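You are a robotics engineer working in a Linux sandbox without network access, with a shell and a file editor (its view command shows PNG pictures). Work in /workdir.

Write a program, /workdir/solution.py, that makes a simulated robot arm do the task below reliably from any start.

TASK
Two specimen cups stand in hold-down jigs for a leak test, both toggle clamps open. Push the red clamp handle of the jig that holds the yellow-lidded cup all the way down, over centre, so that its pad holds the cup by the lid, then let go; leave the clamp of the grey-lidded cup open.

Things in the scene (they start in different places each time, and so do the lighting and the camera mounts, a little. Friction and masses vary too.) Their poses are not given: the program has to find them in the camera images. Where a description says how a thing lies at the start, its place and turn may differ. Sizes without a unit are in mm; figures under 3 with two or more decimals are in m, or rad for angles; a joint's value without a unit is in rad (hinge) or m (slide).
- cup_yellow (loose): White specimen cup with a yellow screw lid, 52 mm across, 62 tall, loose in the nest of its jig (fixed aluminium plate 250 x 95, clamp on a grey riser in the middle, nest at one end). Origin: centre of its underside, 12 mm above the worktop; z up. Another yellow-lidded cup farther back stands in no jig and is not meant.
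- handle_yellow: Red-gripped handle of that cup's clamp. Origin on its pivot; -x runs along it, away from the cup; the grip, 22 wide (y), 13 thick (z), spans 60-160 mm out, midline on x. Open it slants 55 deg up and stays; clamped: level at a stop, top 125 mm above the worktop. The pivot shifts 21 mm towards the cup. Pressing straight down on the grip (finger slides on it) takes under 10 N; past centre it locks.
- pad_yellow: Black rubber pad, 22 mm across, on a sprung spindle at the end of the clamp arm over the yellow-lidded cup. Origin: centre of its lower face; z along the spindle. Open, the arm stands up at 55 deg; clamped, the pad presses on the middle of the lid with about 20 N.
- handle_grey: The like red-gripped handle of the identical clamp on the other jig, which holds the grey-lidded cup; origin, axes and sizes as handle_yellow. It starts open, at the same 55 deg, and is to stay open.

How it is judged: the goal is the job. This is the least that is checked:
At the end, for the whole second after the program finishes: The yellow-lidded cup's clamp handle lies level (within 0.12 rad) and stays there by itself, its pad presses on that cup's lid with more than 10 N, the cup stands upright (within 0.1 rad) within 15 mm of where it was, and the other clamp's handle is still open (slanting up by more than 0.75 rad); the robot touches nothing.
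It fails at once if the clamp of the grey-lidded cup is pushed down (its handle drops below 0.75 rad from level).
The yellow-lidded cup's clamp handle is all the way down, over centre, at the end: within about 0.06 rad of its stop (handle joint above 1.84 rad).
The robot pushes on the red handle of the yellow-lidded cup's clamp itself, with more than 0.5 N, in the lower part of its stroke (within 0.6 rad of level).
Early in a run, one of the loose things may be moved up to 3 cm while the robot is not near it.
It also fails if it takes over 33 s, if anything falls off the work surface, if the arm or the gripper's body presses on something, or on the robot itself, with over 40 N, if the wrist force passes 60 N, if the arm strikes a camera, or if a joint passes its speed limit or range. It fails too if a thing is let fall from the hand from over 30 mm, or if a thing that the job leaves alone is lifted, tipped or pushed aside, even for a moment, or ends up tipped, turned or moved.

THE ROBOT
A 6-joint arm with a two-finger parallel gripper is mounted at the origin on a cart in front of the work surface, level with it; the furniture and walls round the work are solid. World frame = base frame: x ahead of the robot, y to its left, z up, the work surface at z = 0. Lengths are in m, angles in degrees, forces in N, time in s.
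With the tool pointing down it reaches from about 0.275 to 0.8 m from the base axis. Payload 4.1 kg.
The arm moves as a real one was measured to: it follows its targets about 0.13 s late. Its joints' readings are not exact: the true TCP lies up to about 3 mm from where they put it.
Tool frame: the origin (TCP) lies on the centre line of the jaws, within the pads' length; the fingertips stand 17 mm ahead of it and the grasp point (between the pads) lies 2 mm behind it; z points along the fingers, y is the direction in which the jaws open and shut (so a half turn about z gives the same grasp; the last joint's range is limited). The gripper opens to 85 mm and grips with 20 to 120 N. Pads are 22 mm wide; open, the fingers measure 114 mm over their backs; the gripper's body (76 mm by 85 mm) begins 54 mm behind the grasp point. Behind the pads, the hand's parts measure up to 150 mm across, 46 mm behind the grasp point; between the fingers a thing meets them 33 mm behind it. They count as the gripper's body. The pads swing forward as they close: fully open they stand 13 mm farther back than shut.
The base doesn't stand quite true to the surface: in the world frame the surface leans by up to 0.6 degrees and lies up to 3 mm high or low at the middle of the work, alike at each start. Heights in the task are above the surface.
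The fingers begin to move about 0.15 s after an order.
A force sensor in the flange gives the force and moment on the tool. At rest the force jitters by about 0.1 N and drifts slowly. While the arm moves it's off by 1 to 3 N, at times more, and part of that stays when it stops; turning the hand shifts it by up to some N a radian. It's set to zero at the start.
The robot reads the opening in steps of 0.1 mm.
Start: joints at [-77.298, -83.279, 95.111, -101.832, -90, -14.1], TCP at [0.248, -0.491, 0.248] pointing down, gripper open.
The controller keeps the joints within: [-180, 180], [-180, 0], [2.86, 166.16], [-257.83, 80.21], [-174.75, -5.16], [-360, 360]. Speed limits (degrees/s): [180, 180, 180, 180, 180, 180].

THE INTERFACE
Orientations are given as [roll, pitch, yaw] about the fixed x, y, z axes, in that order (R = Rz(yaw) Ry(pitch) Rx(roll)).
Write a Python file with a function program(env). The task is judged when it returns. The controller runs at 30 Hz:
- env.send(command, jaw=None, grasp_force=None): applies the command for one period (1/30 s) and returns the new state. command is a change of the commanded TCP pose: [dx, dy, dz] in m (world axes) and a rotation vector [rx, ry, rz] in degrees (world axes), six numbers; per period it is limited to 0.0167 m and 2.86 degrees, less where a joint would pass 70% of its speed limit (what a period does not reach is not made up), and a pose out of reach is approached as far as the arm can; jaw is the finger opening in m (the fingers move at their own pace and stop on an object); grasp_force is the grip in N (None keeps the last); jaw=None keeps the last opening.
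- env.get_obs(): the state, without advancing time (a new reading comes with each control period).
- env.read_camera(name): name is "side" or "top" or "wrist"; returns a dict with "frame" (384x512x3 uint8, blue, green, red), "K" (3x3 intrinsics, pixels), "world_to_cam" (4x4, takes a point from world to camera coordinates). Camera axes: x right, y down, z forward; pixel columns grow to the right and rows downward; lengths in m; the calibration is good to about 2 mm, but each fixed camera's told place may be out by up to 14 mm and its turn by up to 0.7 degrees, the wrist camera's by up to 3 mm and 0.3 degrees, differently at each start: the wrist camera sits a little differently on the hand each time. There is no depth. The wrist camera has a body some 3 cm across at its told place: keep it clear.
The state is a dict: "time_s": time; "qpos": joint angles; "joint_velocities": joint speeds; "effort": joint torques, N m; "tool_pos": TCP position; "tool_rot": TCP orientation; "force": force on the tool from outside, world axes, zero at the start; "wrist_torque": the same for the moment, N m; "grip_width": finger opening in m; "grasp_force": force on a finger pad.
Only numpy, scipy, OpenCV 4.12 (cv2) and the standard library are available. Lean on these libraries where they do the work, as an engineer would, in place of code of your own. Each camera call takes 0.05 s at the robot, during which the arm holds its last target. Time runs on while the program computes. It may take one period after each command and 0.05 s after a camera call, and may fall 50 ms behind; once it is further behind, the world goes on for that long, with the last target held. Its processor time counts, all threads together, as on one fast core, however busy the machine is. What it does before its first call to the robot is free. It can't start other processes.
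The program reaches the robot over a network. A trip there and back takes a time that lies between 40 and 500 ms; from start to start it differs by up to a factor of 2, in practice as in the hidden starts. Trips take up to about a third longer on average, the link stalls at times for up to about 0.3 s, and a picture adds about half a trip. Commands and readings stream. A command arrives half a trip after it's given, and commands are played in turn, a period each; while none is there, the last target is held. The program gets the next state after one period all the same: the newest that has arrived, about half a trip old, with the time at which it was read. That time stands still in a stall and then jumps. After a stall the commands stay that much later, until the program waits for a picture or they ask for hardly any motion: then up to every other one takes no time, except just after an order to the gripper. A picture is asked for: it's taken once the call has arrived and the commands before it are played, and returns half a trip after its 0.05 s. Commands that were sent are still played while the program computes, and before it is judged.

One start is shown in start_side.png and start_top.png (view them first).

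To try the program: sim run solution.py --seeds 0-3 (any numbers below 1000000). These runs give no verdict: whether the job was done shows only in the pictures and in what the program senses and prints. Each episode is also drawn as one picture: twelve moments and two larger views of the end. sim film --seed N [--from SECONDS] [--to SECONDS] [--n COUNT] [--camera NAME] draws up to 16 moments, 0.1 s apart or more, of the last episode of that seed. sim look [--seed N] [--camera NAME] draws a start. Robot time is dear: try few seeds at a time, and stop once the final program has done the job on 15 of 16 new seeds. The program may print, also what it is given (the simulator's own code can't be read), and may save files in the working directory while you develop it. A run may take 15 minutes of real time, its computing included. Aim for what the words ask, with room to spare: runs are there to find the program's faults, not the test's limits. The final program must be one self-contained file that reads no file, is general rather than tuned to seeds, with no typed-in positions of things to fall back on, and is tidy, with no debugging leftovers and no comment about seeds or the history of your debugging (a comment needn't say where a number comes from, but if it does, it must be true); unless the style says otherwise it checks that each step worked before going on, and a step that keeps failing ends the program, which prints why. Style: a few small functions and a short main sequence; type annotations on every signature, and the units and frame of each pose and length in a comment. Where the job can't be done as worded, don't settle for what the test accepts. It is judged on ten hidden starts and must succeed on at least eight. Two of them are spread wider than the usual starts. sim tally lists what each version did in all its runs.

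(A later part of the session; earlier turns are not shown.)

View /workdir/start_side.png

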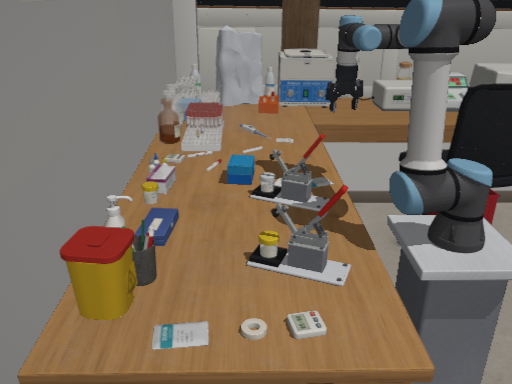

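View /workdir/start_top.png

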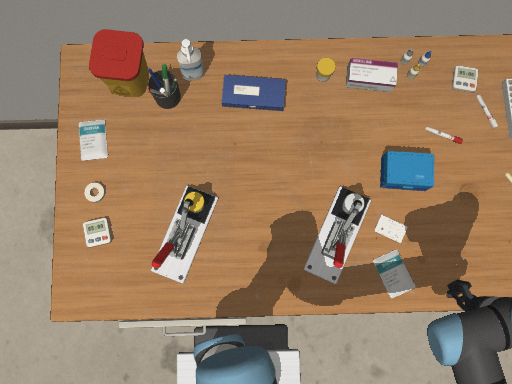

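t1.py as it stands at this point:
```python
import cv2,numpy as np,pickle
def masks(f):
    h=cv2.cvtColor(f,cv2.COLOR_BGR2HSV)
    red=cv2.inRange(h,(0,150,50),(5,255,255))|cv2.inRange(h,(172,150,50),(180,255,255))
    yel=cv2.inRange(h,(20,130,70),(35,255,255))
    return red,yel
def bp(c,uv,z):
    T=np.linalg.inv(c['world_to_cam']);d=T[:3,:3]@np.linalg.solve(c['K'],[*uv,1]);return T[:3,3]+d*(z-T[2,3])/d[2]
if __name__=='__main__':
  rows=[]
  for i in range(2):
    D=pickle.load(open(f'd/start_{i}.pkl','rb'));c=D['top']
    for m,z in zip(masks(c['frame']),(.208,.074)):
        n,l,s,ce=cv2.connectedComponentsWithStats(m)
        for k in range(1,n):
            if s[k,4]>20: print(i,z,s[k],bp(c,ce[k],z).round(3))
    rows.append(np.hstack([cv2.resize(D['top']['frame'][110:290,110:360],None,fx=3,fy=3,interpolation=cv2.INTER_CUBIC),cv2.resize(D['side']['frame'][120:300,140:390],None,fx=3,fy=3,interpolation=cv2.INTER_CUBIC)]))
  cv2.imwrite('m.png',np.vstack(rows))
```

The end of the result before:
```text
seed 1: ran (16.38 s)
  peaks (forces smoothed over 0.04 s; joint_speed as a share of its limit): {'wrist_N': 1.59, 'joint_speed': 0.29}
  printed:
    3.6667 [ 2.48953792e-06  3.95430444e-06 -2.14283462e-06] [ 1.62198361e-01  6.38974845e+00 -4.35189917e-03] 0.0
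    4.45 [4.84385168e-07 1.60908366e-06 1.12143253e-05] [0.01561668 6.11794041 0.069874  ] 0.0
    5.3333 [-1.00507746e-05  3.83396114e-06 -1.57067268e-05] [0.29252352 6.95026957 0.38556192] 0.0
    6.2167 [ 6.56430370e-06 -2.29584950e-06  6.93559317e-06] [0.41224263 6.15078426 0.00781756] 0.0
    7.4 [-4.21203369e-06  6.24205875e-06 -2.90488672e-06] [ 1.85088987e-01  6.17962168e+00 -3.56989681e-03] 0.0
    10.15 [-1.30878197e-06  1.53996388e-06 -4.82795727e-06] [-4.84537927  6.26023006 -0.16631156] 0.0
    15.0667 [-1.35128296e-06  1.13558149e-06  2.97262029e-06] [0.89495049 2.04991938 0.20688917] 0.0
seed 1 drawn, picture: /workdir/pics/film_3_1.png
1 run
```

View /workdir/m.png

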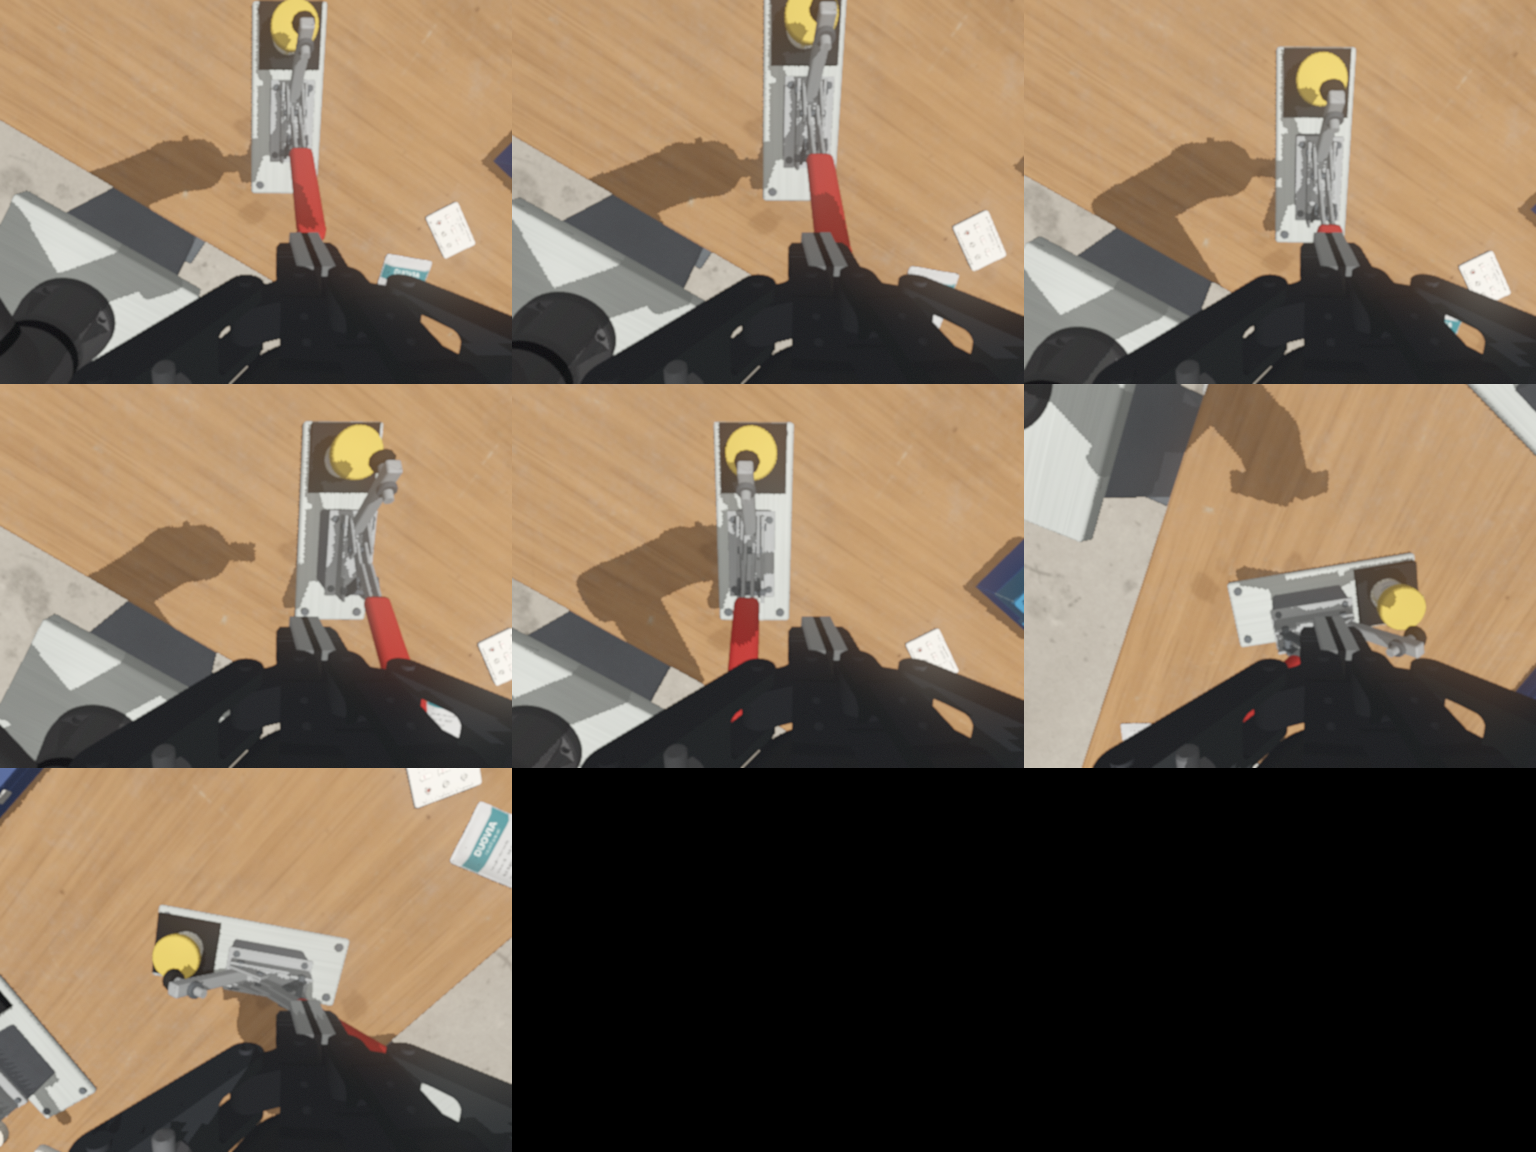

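```bash
cd /workdir; cat > t2.py <<'E'
import cv2,numpy as np,pickle
from scipy.optimize import least_squares
V=pickle.load(open('d/views.pkl','rb'))
def masks(f):
    h=cv2.cvtColor(f,cv2.COLOR_BGR2HSV)
    red=cv2.inRange(h,(0,120,50),(7,255,255))|cv2.inRange(h,(172,120,50),(180,255,255))
    yel=cv2.inRange(h,(21,90,70),(35,255,255))
    return red,yel
def proj(c,P):
    p=(P@c['world_to_cam'][:3,:3].T+c['world_to_cam'][:3,3])@c['K'].T;return p[:,:2]/p[:,2:]
def model(x):
    lx,ly,yaw,D,H,zl,r,th=x
    u=np.array([np.cos(yaw),np.sin(yaw),0]);w=np.array([-u[1],u[0],0]);Z=np.array([0,0,1.])
    a=np.linspace(0,2*np.pi,32,endpoint=False)
    lid=np.vstack([np.c_[lx+r*np.cos(a),ly+r*np.sin(a),a*0+z] for z in (zl,zl-.012)])
    piv=np.array([lx,ly,H])-D*u; e=-u*np.cos(th)+Z*np.sin(th); n=u*np.sin(th)+Z*np.cos(th)
    g=np.array([piv+e*s+w*.011*np.cos(t)+n*.0065*np.sin(t) for s in (.06,.16) for t in a[::2]])
    return g,lid
def cont(m,f):
    cs,_=cv2.findContours(m,cv2.RETR_EXTERNAL,cv2.CHAIN_APPROX_NONE)
    if not cs: return np.zeros((0,2))
    c=max(cs,key=cv2.contourArea)[:,0]
    dark=cv2.dilate((f.max(2)<45).astype('uint8'),np.ones((7,7)))
    return c[(dark[c[:,1],c[:,0]]==0)&(c[:,1]>1)].astype(float)
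C=[[cont(m,c['frame']) for m in masks(c['frame'])] for c,o in V]
def res(x):
    r=[]
    for k,((c,o),cc) in enumerate(zip(V,C)):
        for j,(P,pts) in enumerate(zip(model(x),cc)):
            if j==0 and k in(2,5,6):continue
            h=cv2.convexHull(proj(c,P).astype('f4'))
            r+=[cv2.pointPolygonTest(h,tuple(p),True)-.5 for p in pts]
    return np.array(r)
for free in (8,7):
  x0=np.array([.535,-.041,.59,.1,.12,.074,.026,.96])
  s=least_squares(lambda y:res(np.r_[y,x0[free:]]),x0[:free],loss='cauchy',diff_step=1e-3,x_scale=[.01,.01,.1,.01,.01,.01,.01,.1][:free]);print(s.x.round(4),np.median(abs(s.fun)))
x=np.r_[s.x,x0[free:]]
I=[]
for (c,o) in V:
    f=cv2.resize(c['frame'],None,fx=2,fy=2)
    for P in model(x): cv2.polylines(f,[cv2.convexHull((proj(c,P)*2+.5).round().astype('i4'))],True,(0,255,0))
    I.append(f[:600,380:880])
cv2.imwrite('m.png',np.vstack([np.hstack(I[:3]),np.hstack(I[3:6])]))
f=cv2.cvtColor(V[0][0]['frame'],cv2.COLOR_BGR2HSV);print(f[170,303],f[210,305],f[15,285],f[100,100],f[170,150])
E
python3 t2.py
```

View /workdir/m.png

```text
[ 0.543  -0.0584  0.5826  0.0931  0.1157  0.0772  0.0263  0.941 ] 0.6806291220461985
[ 0.5429 -0.0584  0.4496  0.0906  0.1075  0.0774  0.0262] 1.8212438640227675
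[  2 153 193] [  3 156 150] [ 24 129 236] [ 16 109 192] [ 15 117 126]
```

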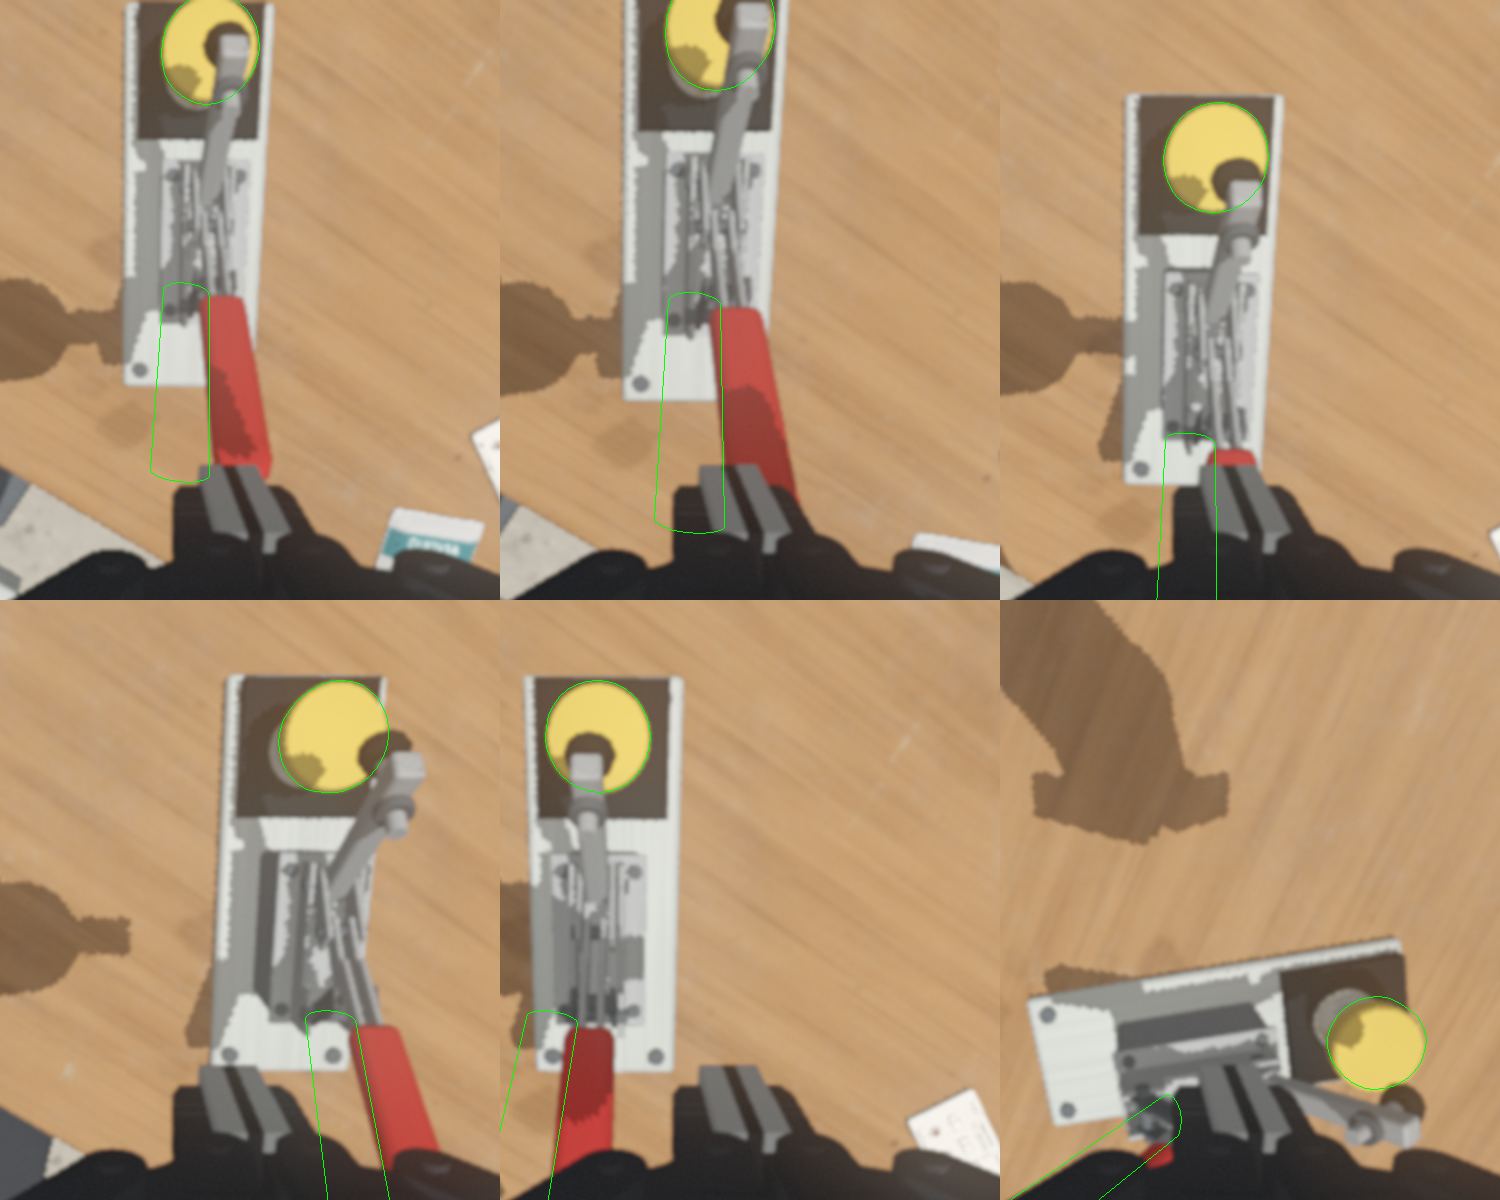

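```bash
cd /workdir; sed -i 's/x0=np.array(.*/x0=np.array([.543,-.058,.5826,.093,.116,.077,.026,.96])/' t2.py; python3 t2.py
```

View /workdir/m.png

```text
[ 0.543  -0.0584  0.5826  0.0931  0.1157  0.0772  0.0263  0.9411] 0.6809517799935825
[ 0.543  -0.0584  0.582   0.0943  0.1144  0.0771  0.0263] 0.7155608634215009
[  2 153 193] [  3 156 150] [ 24 129 236] [ 16 109 192] [ 15 117 126]
```

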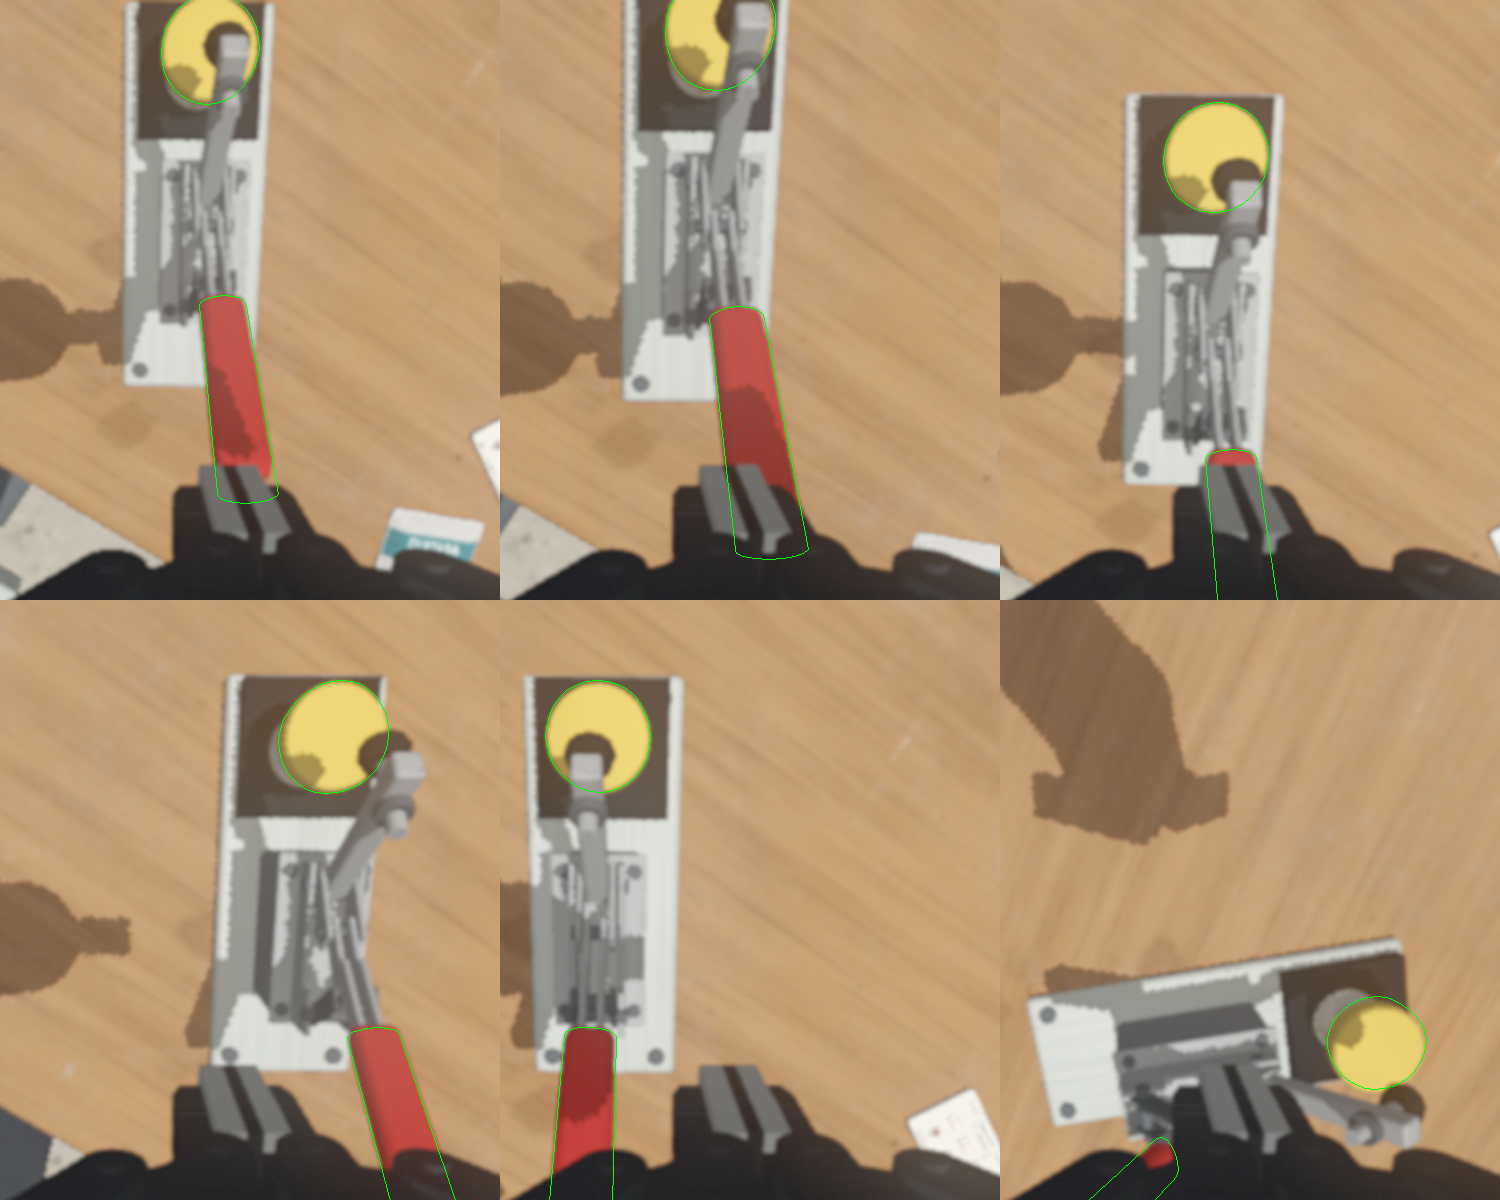

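```bash
cd /workdir; cat > solution.py <<'E'
"""Close the toggle clamp over the yellow-lidded cup with the tips of the shut fingers.

The top camera picks the jig, the wrist camera measures its handle, the fingertips follow the
handle's arc and feel for its stop, and the wrist camera checks that the handle stays down.

Lengths are in m, angles in rad, forces in N, times in s. Frames:
  world: the robot's base frame.
  jig:   origin on the worktop under the middle of the nest, x from handle to cup, z up.
A jig pose is (x, y, yaw) of the jig frame in the world. The tool always points straight down,
so a tool pose is (x, y, z, yaw) of the TCP in the world.
"""
from typing import Any

import cv2
import numpy as np
from scipy.optimize import least_squares
from scipy.spatial.transform import Rotation

View = dict[str, np.ndarray]  # one result of env.read_camera

OPEN_SLANT = np.radians(55)                    # rad above level, open handle
PIVOT_OPEN = np.array([-0.094, 0.0, 0.112])    # m, jig frame
PIVOT_SHUT = np.array([-0.073, 0.0, 0.1185])   # m, jig frame
GRIP_SPAN = (0.060, 0.160)                     # m from the pivot, along the handle
GRIP_HALF_WIDTH, GRIP_HALF_THICK = 0.011, 0.0065  # m
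LID_TOP = np.array([0.0, 0.0, 0.074])          # m, jig frame
LID_RADIUS = 0.026                             # m

JAW_OPEN, JAW_SHUT = 0.085, 0.0                # m between the pads
HEEL_TO_TCP = np.array([0.011, 0.0, 0.017])    # m, jig axes: from the fingertips' rear edge
LOOK_POINT = np.array([-0.120, 0.0, 0.360])    # m, jig frame: TCP for the wrist pictures
PRESS_RADIUS = 0.120                           # m from the pivot, where the fingertips press
CREEP_RANGE = 0.010                            # m above and below the stop's nominal height
STOP_FORCE, JAM_FORCE = 15.0, 30.0             # N, at the stop and on an obstacle
LEVEL_TOLERANCE = 0.06                         # rad, handle seen as down
MAX_MISFIT = 1.5                               # px, mean gap between grip model and picture
RATE = 30                                      # control periods per s

RED = [((0, 120, 40), (7, 255, 255)), ((172, 120, 40), (180, 255, 255))]  # HSV ranges
YELLOW = [((21, 80, 70), (38, 255, 255))]


class StepFailed(Exception):
    """A step did not work; the message says why."""


# ---------------------------------------------------------------- geometry

def to_world(jig: np.ndarray, points: np.ndarray) -> np.ndarray:
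    """Jig-frame points (m) in the world (m)."""
    return Rotation.from_euler("z", jig[2]).apply(points) + [jig[0], jig[1], 0.0]


def tool_pose(jig: np.ndarray, point: np.ndarray) -> np.ndarray:
    """World tool pose with the TCP at a jig-frame point (m) and tool x along jig x."""
    return np.append(to_world(jig, point), jig[2])


def handle_point(slant: float, out: float, side: float = 0.0, up: float = 0.0) -> np.ndarray:
    """Jig-frame point (m) lying out along, beside and above (m) a handle at this slant (rad)."""
    pivot = PIVOT_SHUT + (PIVOT_OPEN - PIVOT_SHUT) * (slant / OPEN_SLANT) ** 2
    cos, sin = np.cos(slant), np.sin(slant)
    return pivot + [up * sin - out * cos, side, up * cos + out * sin]


def grip_model(slant: float) -> np.ndarray:
    """Jig-frame points (m) round both ends of the grip at this slant (rad)."""
    turns = np.linspace(0, 2 * np.pi, 12, endpoint=False)
    return np.array([handle_point(slant, out, GRIP_HALF_WIDTH * np.cos(t), GRIP_HALF_THICK * np.sin(t))
                     for out in GRIP_SPAN for t in turns])


def press_point(slant: float) -> np.ndarray:
    """Jig-frame TCP (m) at which the fingertips rest on a handle at this slant (rad)."""
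    return handle_point(slant, PRESS_RADIUS, up=GRIP_HALF_THICK) + HEEL_TO_TCP


# ---------------------------------------------------------------- vision

def project(view: View, points: np.ndarray) -> np.ndarray:
    """Pixels of world points (m)."""
    rays = (points @ view["world_to_cam"][:3, :3].T + view["world_to_cam"][:3, 3]) @ view["K"].T
    return rays[:, :2] / rays[:, 2:]


def unproject(view: View, pixels: np.ndarray, height: float) -> np.ndarray:
    """World x, y (m) of pixels that show points at this world height (m)."""
    camera = view["K"] @ view["world_to_cam"][:3]
    plane = np.column_stack([camera[:, 0], camera[:, 1], camera[:, 2] * height + camera[:, 3]])
    return cv2.perspectiveTransform(pixels[None].astype(float), np.linalg.inv(plane))[0]


def outlines(view: View, colour: list) -> list[np.ndarray]:
    """Outlines (px) of the sizeable patches of a colour."""
    hsv = cv2.cvtColor(view["frame"], cv2.COLOR_BGR2HSV)
    mask = np.maximum.reduce([cv2.inRange(hsv, low, high) for low, high in colour])
    contours, _ = cv2.findContours(mask, cv2.RETR_EXTERNAL, cv2.CHAIN_APPROX_NONE)
    return [c[:, 0].astype(float) for c in contours if cv2.contourArea(c) > 30]


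def lid_centres(view: View) -> list[np.ndarray]:
    """World x, y (m) of the yellow patches no larger than a lid; the clamp arm may hide part."""
    circles = [cv2.minEnclosingCircle(unproject(view, o, LID_TOP[2]).astype(np.float32))
               for o in outlines(view, YELLOW)]
    return [np.array(centre) for centre, radius in circles if 0.5 < radius / LID_RADIUS < 1.4]


def grip_centre(view: View, outline: np.ndarray) -> np.ndarray:
    """World x, y (m) of the middle of an open grip with this outline (px)."""
    middle = handle_point(OPEN_SLANT, np.mean(GRIP_SPAN))
    return unproject(view, outline, middle[2]).mean(axis=0)


def jig_at(centre: np.ndarray, yaw: float) -> np.ndarray:
    """World pose of a jig of this yaw (rad) whose open grip is centred on world x, y (m)."""
    ahead = -handle_point(OPEN_SLANT, np.mean(GRIP_SPAN))[0]
    return np.array([centre[0] + ahead * np.cos(yaw), centre[1] + ahead * np.sin(yaw), yaw])


def gaps(view: View, outline: np.ndarray, jig: np.ndarray, slant: float) -> np.ndarray:
    """Signed distances (px) from an outline to the grip's silhouette for this jig and slant (rad)."""
    hull = cv2.convexHull(project(view, to_world(jig, grip_model(slant))).astype(np.float32))
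    return np.array([cv2.pointPolygonTest(hull, tuple(p), True) - 0.5 for p in outline])


def survey(env: Any) -> list[np.ndarray]:
    """Rough world poses of jigs whose open handle lines up with a yellow lid, likeliest first."""
    for _ in range(3):
        view = env.read_camera("top")
        lids, found = lid_centres(view), []
        for outline in outlines(view, RED):
            centre = grip_centre(view, outline)
            for lid in lids:
                jig = jig_at(centre, np.arctan2(*(lid - centre)[::-1]))
                offset = np.linalg.norm(jig[:2] - lid)  # m
                if offset < 0.04:
                    misfit = np.abs(gaps(view, outline, jig, OPEN_SLANT)).mean()  # px
                    found.append((misfit + offset / 0.04, jig))
        if found:
            return [jig for _, jig in sorted(found, key=lambda item: item[0])]
    raise StepFailed("the top camera shows no red handle next to a yellow lid")


def nearest_grip(view: View, jig: np.ndarray, slant: float) -> np.ndarray:
    """The red outline (px) nearest to where this jig's grip should be at this slant (rad)."""
    expected = project(view, to_world(jig, grip_model(slant))).mean(axis=0)
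    grips = [o for o in outlines(view, RED) if len(o) > 80]
    if not grips:
        raise StepFailed("the wrist camera shows no red grip")
    return min(grips, key=lambda o: np.linalg.norm(o.mean(axis=0) - expected))


def measure_jig(view: View, rough: np.ndarray) -> np.ndarray:
    """World jig pose fitted to the open grip in a wrist picture; its cup must have a yellow lid."""
    outline = nearest_grip(view, rough, OPEN_SLANT)
    fit = least_squares(lambda jig: gaps(view, outline, jig, OPEN_SLANT),
                        jig_at(grip_centre(view, outline), rough[2]), loss="soft_l1",
                        x_scale=[0.01, 0.01, 0.1], diff_step=None, max_nfev=25)
    if np.abs(fit.fun).mean() > MAX_MISFIT:
        raise StepFailed("the red patch under the wrist camera is not an open handle")
    if not any(np.linalg.norm(lid - fit.x[:2]) < 0.02 for lid in lid_centres(view)):
        raise StepFailed("no yellow lid lies under this clamp's pad")
    return fit.x


def measure_slant(view: View, jig: np.ndarray) -> float:
    """Slant (rad above level) of this jig's handle in a wrist picture."""
    outline = nearest_grip(view, jig, 0.0)
    slants = np.arange(-0.1, OPEN_SLANT + 0.1, 0.02)
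    misfits = [np.abs(gaps(view, outline, jig, slant)).mean() for slant in slants]
    if min(misfits) > MAX_MISFIT:
        raise StepFailed("the handle cannot be made out after the press")
    return float(slants[np.argmin(misfits)])


# ---------------------------------------------------------------- motion

class Arm:
    """Streams tool poses and keeps the commanded one, which the readings lag behind."""

    def __init__(self, env: Any) -> None:
        self.env = env
        self.state = env.get_obs()
        self.pose = np.append(self.state["tool_pos"], np.radians(self.state["tool_rot"][2]))

    def step(self, pose: np.ndarray, jaw: float | None = None) -> None:
        """Command a world tool pose and a jaw opening (m) for one period."""
        change = pose - self.pose
        self.state = self.env.send([*change[:3], 0.0, 0.0, np.degrees(change[3])], jaw=jaw)
        self.pose = pose

    def move(self, goal: np.ndarray, speed: float) -> None:
        """Go straight to a world tool pose, easing in and out, at this mean speed (m/s)."""
        start, change = self.pose, goal - self.pose
        duration = max(np.linalg.norm(change[:3]) / speed, abs(change[3]) / 0.9, 0.3)  # s
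        for share in eased(duration):
            self.step(start + share * change)

    def settle(self, jaw: float) -> None:
        """Wait until the tool has reached its commanded pose and the jaws this opening (m)."""
        for _ in range(3 * RATE):
            self.step(self.pose, jaw)
            if (np.linalg.norm(self.state["tool_pos"] - self.pose[:3]) < 0.0005
                    and abs(self.state["grip_width"] - jaw) < 0.003):
                return
        raise StepFailed(f"the hand did not settle at {self.pose[:3].round(3)} m")


def eased(duration: float) -> np.ndarray:
    """Progress from 0 to 1, one value per period, starting and ending at rest."""
    return (1 - np.cos(np.linspace(0, np.pi, int(duration * RATE) + 1)[1:])) / 2


def rise(arm: Arm) -> None:
    """Lift the hand straight up, above all handles."""
    arm.move(np.array([*arm.pose[:2], LOOK_POINT[2], arm.pose[3]]), 0.2)


def look(arm: Arm, jig: np.ndarray) -> View:
    """Wrist picture from above a jig, with its handle between the open fingers."""
    arm.step(arm.pose, JAW_OPEN)
    arm.move(tool_pose(jig, LOOK_POINT), 0.3)
    arm.settle(JAW_OPEN)
    return arm.env.read_camera("wrist")


def find_jig(arm: Arm) -> np.ndarray:
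    """World pose of the jig that holds the yellow-lidded cup, confirmed from close by."""
    candidates = survey(arm.env)
    rise(arm)
    for rough in (candidates * 3)[:3]:
        try:
            return measure_jig(look(arm, rough), rough)
        except StepFailed as error:
            print(f"Jig not confirmed: {error}")
    raise StepFailed("the wrist camera did not confirm a jig with a yellow-lidded cup")


def swing_handle(arm: Arm, jig: np.ndarray) -> np.ndarray:
    """Push the handle along its arc to just above level; returns the unloaded force (N, world)."""
    first, last = OPEN_SLANT + 0.15, CREEP_RANGE / PRESS_RADIUS  # rad
    above = press_point(OPEN_SLANT) + [0.010, 0.0, 0.060]  # m, jig frame
    arm.step(arm.pose, JAW_SHUT)
    arm.move(tool_pose(jig, above), 0.15)
    arm.settle(JAW_SHUT)
    unloaded = arm.state["force"]
    arm.move(tool_pose(jig, press_point(first)), 0.08)
    for share in eased(3.5):
        arm.step(tool_pose(jig, press_point(first + share * (last - first))))
        if np.linalg.norm(arm.state["force"] - unloaded) > JAM_FORCE:
            raise StepFailed("the handle jammed on its way down")
    return unloaded


def press_to_stop(arm: Arm, unloaded: np.ndarray) -> None:
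    """Creep down until the stop pushes back, never far ahead of the delayed readings."""
    lowest = press_point(0.0)[2] - CREEP_RANGE  # m, world
    for _ in range(8 * RATE):
        if arm.state["force"][2] - unloaded[2] > STOP_FORCE:
            return
        if arm.state["tool_pos"][2] < lowest:
            break
        lead = arm.state["tool_pos"][2] - arm.pose[2]  # m
        arm.step(arm.pose - [0.0, 0.0, np.clip(0.0015 - lead, 0.0, 0.006 / RATE), 0.0])
    raise StepFailed("the handle's stop was not felt")


def close_clamp(arm: Arm, jig: np.ndarray) -> None:
    """Press the handle to its stop, let go and check that it stays; tries twice."""
    for _ in range(2):
        try:
            press_to_stop(arm, swing_handle(arm, jig))
        except StepFailed as error:
            print(f"Press cut short: {error}")
        rise(arm)
        slant = measure_slant(look(arm, jig), jig)
        print(f"Handle seen {slant:.2f} rad above level")
        if slant < LEVEL_TOLERANCE:
            return
    raise StepFailed("the handle does not stay down")


def program(env: Any) -> None:
    """Find the clamp of the yellow-lidded cup and close it."""
    arm = Arm(env)
    try:
        close_clamp(arm, find_jig(arm))
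        print("Done: the clamp is closed and the hand is clear")
    except StepFailed as error:
        print(f"Stopped: {error}")
E
cat > mkdbg.sh <<'E'
cp solution.py dbg.py
cat >> dbg.py <<'F'

_program=program
def program(env):
    import pickle,os
    class W:
        log=[];views=[];cmd=env.get_obs()['tool_pos'].copy()
        def get_obs(s): return env.get_obs()
        def send(s,c,**k):
            o=env.send(c,**k); s.cmd=s.cmd+np.array(c[:3]); s.log.append([o['time_s'],*o['tool_pos'],*o['force'],*s.cmd,o['grip_width'],*o['wrist_torque']]); return o
        def read_camera(s,n):
            v=env.read_camera(n); s.views.append((n,v)); return v
    w=W()
    try: _program(w)
    finally:
        tag=os.urandom(3).hex(); print('tag',tag)
        pickle.dump((np.array(w.log),w.views),open(f'd/run_{tag}.pkl','wb'))
F
E
cat > t3.py <<'E'
import pickle,numpy as np,time,solution as S
for i in range(2):
    D=pickle.load(open(f'd/start_{i}.pkl','rb'))
    class E:
        def read_camera(s,n): return D[n]
    print(S.survey(E()))
V=pickle.load(open('d/views.pkl','rb'))
t=time.time();print(S.measure_jig(V[0][0],np.array([.535,-.041,.59])),time.time()-t)
E
python3 t3.py
```

```text
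[array([ 0.52891967, -0.02106621, -0.75961106]), array([ 0.52262598, -0.03623275,  1.18108836])]
[array([ 0.53495474, -0.04280597,  0.58331991])]
Traceback (most recent call last):
  File "/workdir/t3.py", line 8, in <module>
    t=time.time();print(S.measure_jig(V[0][0],np.array([.535,-.041,.59])),time.time()-t)
                        ~~~~~~~~~~~~~^^^^^^^^^^^^^^^^^^^^^^^^^^^^^^^^^^^^
  File "/workdir/solution.py", line 160, in measure_jig
    raise StepFailed("the red patch under the wrist camera is not an open handle")
solution.StepFailed: the red patch under the wrist camera is not an open handle
```

```bash
cd /workdir; python3 - <<'E'
s=open('solution.py').read()
s=s.replace('''    hull = cv2.convexHull(project(view, to_world(jig, grip_model(slant))).astype(np.float32))
    return np.array([cv2.pointPolygonTest(hull, tuple(p), True) - 0.5 for p in outline])
''','''    edges = ConvexHull(project(view, to_world(jig, grip_model(slant)))).equations
    return (outline @ edges[:, :2].T + edges[:, 2]).max(axis=1) + 0.5  # outlines lie 0.5 px inside
''').replace("from scipy.spatial.transform","from scipy.spatial import ConvexHull\nfrom scipy.spatial.transform").replace(" diff_step=None,","")
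open('solution.py','w').write(s)
E
python3 t3.py; sh mkdbg.sh; sim run dbg.py --seeds 2
cat > plot.py <<'E'
import pickle,sys,numpy as np,cv2,solution as S
L,V=pickle.load(open(f'd/run_{sys.argv[1]}.pkl','rb'))
np.set_printoptions(precision=4,suppress=True,linewidth=150)
k=np.where(L[:,3]<.262)[0];k=k[k>60]
for i in k[::int(sys.argv[2])]: print(i,L[i,[0,3,9]],L[i,4:7].round(1),L[i,10])
cv2.imwrite('m.png',np.hstack([v['frame'] for n,v in V]))
E
```

```text
[array([ 0.52891967, -0.02106621, -0.75961106]), array([ 0.52262598, -0.03623275,  1.18108836])]
[array([ 0.53495474, -0.04280597,  0.58331991])]
[ 0.54312217 -0.06054073  0.57257555] 0.018053531646728516
seed 2: ran (22.56 s)
  peaks (forces smoothed over 0.04 s; joint_speed as a share of its limit): {'wrist_N': 24.3, 'joint_speed': 0.36}
  printed:
    Handle seen 0.12 rad above level
    Handle seen 0.12 rad above level
    Stopped: the handle does not stay down
    tag 3272cb
seed 2 drawn, picture: /workdir/pics/film_4_2.png
1 run
```

```bash
cd /workdir; python3 plot.py 3272cb 3
```

View /workdir/pics/film_4_2.png

View /workdir/m.png

```text
120 [4.2333 0.2588 0.2423] [-0.1  0.4  0.6] 0.0
123 [4.3333 0.248  0.2375] [ 1.8  0.2 -0.4] 0.0
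126 [4.4333 0.2407 0.2372] [-0.2  0.5 -0.2] 0.0
129 [4.5333 0.2379 0.237 ] [-0.6  0.5  1. ] 0.0
132 [4.6333 0.2372 0.2367] [0.4 0.3 0.9] 0.0
135 [4.7333 0.2369 0.2363] [1.1 0.2 1.3] 0.0
138 [4.8333 0.2365 0.2356] [1.3 0.3 0.7] 0.0
141 [4.9333 0.236  0.2348] [ 0.5 -0.2  0.4] 0.0
144 [5.0333 0.2353 0.2338] [-0.   0.5 -0.9] 0.0
147 [5.1333 0.2344 0.2326] [ 0.3 -0.6 -0. ] 0.0
150 [5.2333 0.2333 0.2311] [ 0.3 -0.1  0.3] 0.0
153 [5.3333 0.232  0.2294] [ 0.3 -0.1 -0.1] 0.0
156 [5.4333 0.2304 0.2274] [0.3 0.2 2.1] 0.0
159 [5.5333 0.2287 0.2251] [-0.3 -0.2  2.6] 0.0
162 [5.6333 0.2265 0.2224] [ 0.2 -0.5  2.8] 0.0
165 [5.7333 0.2241 0.2195] [ 1.  -1.3  3. ] 0.0
168 [5.8333 0.2213 0.2163] [ 0.5 -0.2  3.1] 0.0
171 [5.9333 0.2183 0.2128] [-0.4 -1.1  2.1] 0.0
174 [6.0333 0.2149 0.2091] [-0.2  0.6  3.1] 0.0
177 [6.1333 0.2113 0.2051] [ 0.  -0.6  2.3] 0.0
180 [6.2333 0.2075 0.201 ] [ 0.6 -0.6  2. ] 0.0
183 [6.3333 0.2035 0.1967] [ 1.3 -1.2  0.7] 0.0
186 [6.4333 0.1993 0.1924] [ 1.5 -1.6  0.9] 0.0
189 [6.5333 0.195  0.188 ] [ 2.9 -1.8  1.2] 0.0
192 [6.6333 0.1906 0.1837] [ 0.2 -1.3  0.9] 0.0
195 [6.7333 0.1863 0.1794] [ 2.2 -0.5  0.1] 0.0
198 [6.8333 0.1819 0.1753] [ 1.2 -0.6  1.4] 0.0
201 [6.9333 0.1778 0.1714] [ 1.  -1.   2.7] 0.0
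204 [7.0333 0.1739 0.1677] [ 0.3 -1.3  4. ] 0.0
207 [7.1333 0.1702 0.1644] [ 1.3 -1.9  4.9] 0.0
210 [7.2333 0.1666 0.1613] [-0.1 -2.8  4.7] 0.0
213 [7.3333 0.1634 0.1587] [ 0.2 -1.7  2.8] 0.0
216 [7.4333 0.1605 0.1564] [ 1.1 -2.8  3.2] 0.0
219 [7.5333 0.1579 0.1546] [ 1.1 -2.4  2.2] 0.0
222 [7.6333 0.1558 0.1532] [ 0.4 -1.1  0.7] 0.0
225 [7.7333 0.1541 0.1523] [ 0.3 -0.3 -0.2] 0.0
228 [7.8333 0.1529 0.1519] [ 0.2 -0.5 -0. ] 0.0
231 [7.9333 0.1522 0.1515] [-0.  -0.6  0.3] 0.0
234 [8.0333 0.1518 0.1509] [ 0.4 -0.1  0.7] 0.0
237 [8.1333 0.1513 0.1503] [0.1 0.1 0.8] 0.0
240 [8.2333 0.1507 0.1497] [-0.2  0.2  0.7] 0.0
243 [8.3333 0.1501 0.1491] [-0.  -0.1 -0. ] 0.0
246 [8.4333 0.1495 0.1485] [ 0.6 -0.2  0.3] 0.0
249 [8.5333 0.1489 0.1479] [0.3 0.1 0.5] 0.0
252 [8.6333 0.1483 0.1473] [ 0.2 -0.8  0.2] 0.0
255 [8.7333 0.1477 0.1467] [ 0.6 -0.4 -0.7] 0.0
258 [8.8333 0.1471 0.1461] [ 0.5 -0.9  0.6] 0.0
261 [8.9333 0.1465 0.1455] [ 1.2  0.  -0. ] 0.0
264 [9.0333 0.1459 0.1449] [-0.1  0.1 -0.3] 0.0
267 [9.1333 0.1453 0.1443] [ 0.2 -0.3 -0.1] 0.0
270 [9.2333 0.1447 0.1437] [ 0.3 -0.3  0.1] 0.0
273 [9.3333 0.1441 0.1431] [ 0.2 -0.3  0. ] 0.0
276 [9.4333 0.1435 0.1425] [0.4 0.5 0.8] 0.0
279 [9.5333 0.1429 0.1419] [-0.1 -0.8  0.8] 0.0
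282 [9.6333 0.1423 0.1413] [-1.9  0.3  4.5] 0.0
285 [9.7333 0.1419 0.1407] [-3.9  1.   7.9] 0.0
288 [9.8333 0.1414 0.1401] [-5.7  2.1 11.7] 0.0
291 [9.9333 0.1409 0.1396] [-7.9  2.2 14.7] 0.0
294 [10.0333  0.1404  0.1414] [-9.9  3.4 19.4] 0.0
297 [10.1333  0.141   0.1517] [-6.   1.  12.6] 0.0
300 [10.2333  0.1465  0.1699] [-0.8 -1.2 -1.2] 0.0
303 [10.3333  0.1601  0.1946] [ 0.7 -0.2 -2. ] 0.0
306 [10.4333  0.1809  0.2237] [-0.6 -0.4 -0.4] 0.0
309 [10.5333  0.2073  0.255 ] [ 0.4  0.9 -2.2] 0.0
312 [10.6333  0.2371  0.2858] [ 0.5  0.1 -3.4] 0.0
387 [13.25    0.2588  0.2423] [0.2 1.8 1.3] 0.0
390 [13.35    0.248   0.2375] [ 0.4 -0.  -1.6] 0.0
393 [13.45    0.2407  0.2372] [-0.8  0.1 -0.2] 0.0
396 [13.55    0.2379  0.237 ] [-0.3  0.3 -0.1] 0.0
399 [13.65    0.2372  0.2367] [0.9 0.5 0.3] 0.0
402 [13.75    0.2369  0.2363] [ 0.7  0.4 -0. ] 0.0
405 [13.85    0.2365  0.2356] [ 0.9 -0.7 -0.1] 0.0
408 [13.95    0.236   0.2348] [ 0.6  0.1 -0.1] 0.0
411 [14.05    0.2353  0.2338] [0.9 0.2 0.1] 0.0
414 [14.15    0.2344  0.2326] [ 1.2 -0.   0.5] 0.0
417 [14.25    0.2333  0.2311] [ 0.8 -0.1  0. ] 0.0
420 [14.35    0.232   0.2294] [ 0.2 -0.4  0.1] 0.0
423 [14.45    0.2304  0.2274] [ 0.5 -0.1  0.1] 0.0
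426 [14.55    0.2285  0.2251] [-0.2  0.2 -0.3] 0.0
429 [14.65    0.2263  0.2224] [0.9 0.  0.7] 0.0
432 [14.75    0.2239  0.2195] [ 0.9 -0.1  0.3] 0.0
435 [14.85    0.2212  0.2163] [ 0.4  0.  -0.2] 0.0
438 [14.95    0.2181  0.2128] [ 0.  -0.3  0.3] 0.0
441 [15.05    0.2148  0.2091] [0.4 0.5 0.6] 0.0
444 [15.15    0.2112  0.2051] [-0.   0.2  1. ] 0.0
447 [15.25    0.2074  0.201 ] [ 0.1  0.4 -0.3] 0.0
450 [15.35    0.2034  0.1967] [0.  0.5 0.6] 0.0
453 [15.45    0.1992  0.1924] [ 0.1 -0.4  1.5] 0.0
456 [15.55    0.1949  0.188 ] [0.1 0.3 0.9] 0.0
459 [15.65    0.1905  0.1837] [0.5 0.4 0.3] 0.0
462 [15.75    0.1862  0.1794] [-0.6  0.7  0.5] 0.0
465 [15.85    0.1819  0.1753] [-0.1  0.7  1.2] 0.0
468 [15.95    0.1777  0.1714] [ 1.  -0.3  0.9] 0.0
471 [16.05    0.1737  0.1677] [-0.   0.1  0.8] 0.0
474 [16.15    0.1699  0.1644] [ 0.  -0.5 -0.3] 0.0
477 [16.25    0.1663  0.1613] [ 0.6 -0.3  0.2] 0.0
480 [16.35    0.1631  0.1587] [1.1 0.2 0.9] 0.0
483 [16.45    0.1603  0.1564] [ 0.5  0.4 -0.1] 0.0
486 [16.55    0.1578  0.1546] [ 0.9 -0.4  0.5] 0.0
489 [16.65    0.1557  0.1532] [ 0.3 -0.2  0.3] 0.0
492 [16.75    0.1541  0.1523] [-0.2 -0.7  0.4] 0.0
495 [16.85    0.1529  0.1519] [ 0.2 -0.6  0.3] 0.0
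498 [16.95    0.1522  0.1515] [ 0.1 -0.6  0.4] 0.0
501 [17.05    0.1518  0.1509] [ 0.1 -0.3  0.1] 0.0
504 [17.15    0.1513  0.1503] [-0.4  0.3 -0.1] 0.0
507 [17.25    0.1507  0.1497] [ 0.2  0.  -0.2] 0.0
510 [17.35    0.1501  0.1491] [0.1 0.7 0.3] 0.0
513 [17.45    0.1495  0.1485] [ 0.3  0.3 -0.5] 0.0
516 [17.55    0.1489  0.1479] [ 0.1  0.2 -0.2] 0.0
519 [17.65    0.1483  0.1473] [ 0.7 -0.3  0.2] 0.0
522 [17.75    0.1477  0.1467] [-0.   0.2 -0.5] 0.0
525 [17.85    0.1471  0.1461] [ 0.1 -0.1  0.5] 0.0
528 [17.95    0.1465  0.1455] [-0.3 -0.2  0.2] 0.0
531 [18.05    0.1459  0.1449] [ 0.6 -0.1  0.8] 0.0
534 [18.15    0.1453  0.1443] [0.3 0.2 0.2] 0.0
537 [18.25    0.1447  0.1437] [0.6 0.7 1.5] 0.0
540 [18.35    0.1441  0.1431] [0.7 0.4 0.9] 0.0
543 [18.45    0.1435  0.1425] [0.2 0.7 0.9] 0.0
546 [18.55    0.1429  0.1419] [-0.2  1.  -0.2] 0.0
549 [18.65    0.1423  0.1413] [-1.5  1.1  4.1] 0.0
552 [18.75    0.1418  0.1407] [-3.5  1.5  7.6] 0.0
555 [18.85    0.1414  0.1401] [-5.2  2.6 11.5] 0.0
558 [18.95    0.1409  0.1396] [-7.5  3.8 15.1] 0.0
561 [18.9667  0.1408  0.1393] [-7.9  4.  15.8] 0.0
564 [19.15    0.1402  0.1393] [-11.    4.1  20.9] 0.0
567 [19.25    0.1401  0.1438] [-11.4   4.4  21.4] 0.0
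570 [19.35    0.1402  0.1568] [-10.1   3.4  19.1] 0.0
573 [19.45    0.1433  0.1774] [ 0.4  0.8 -2. ] 0.0
576 [19.55    0.1534  0.2038] [ 0.5  0.2 -2. ] 0.0
579 [19.65    0.1714  0.234 ] [ 1.6 -0.4 -1.7] 0.0
582 [19.75    0.1957  0.2654] [-0.7  0.5 -0.5] 0.0
585 [19.85    0.2244  0.2955] [-1.3 -1.4 -1.6] 0.0
588 [19.95    0.2551  0.3219] [ 1.   0.5 -2.4] 0.0
```

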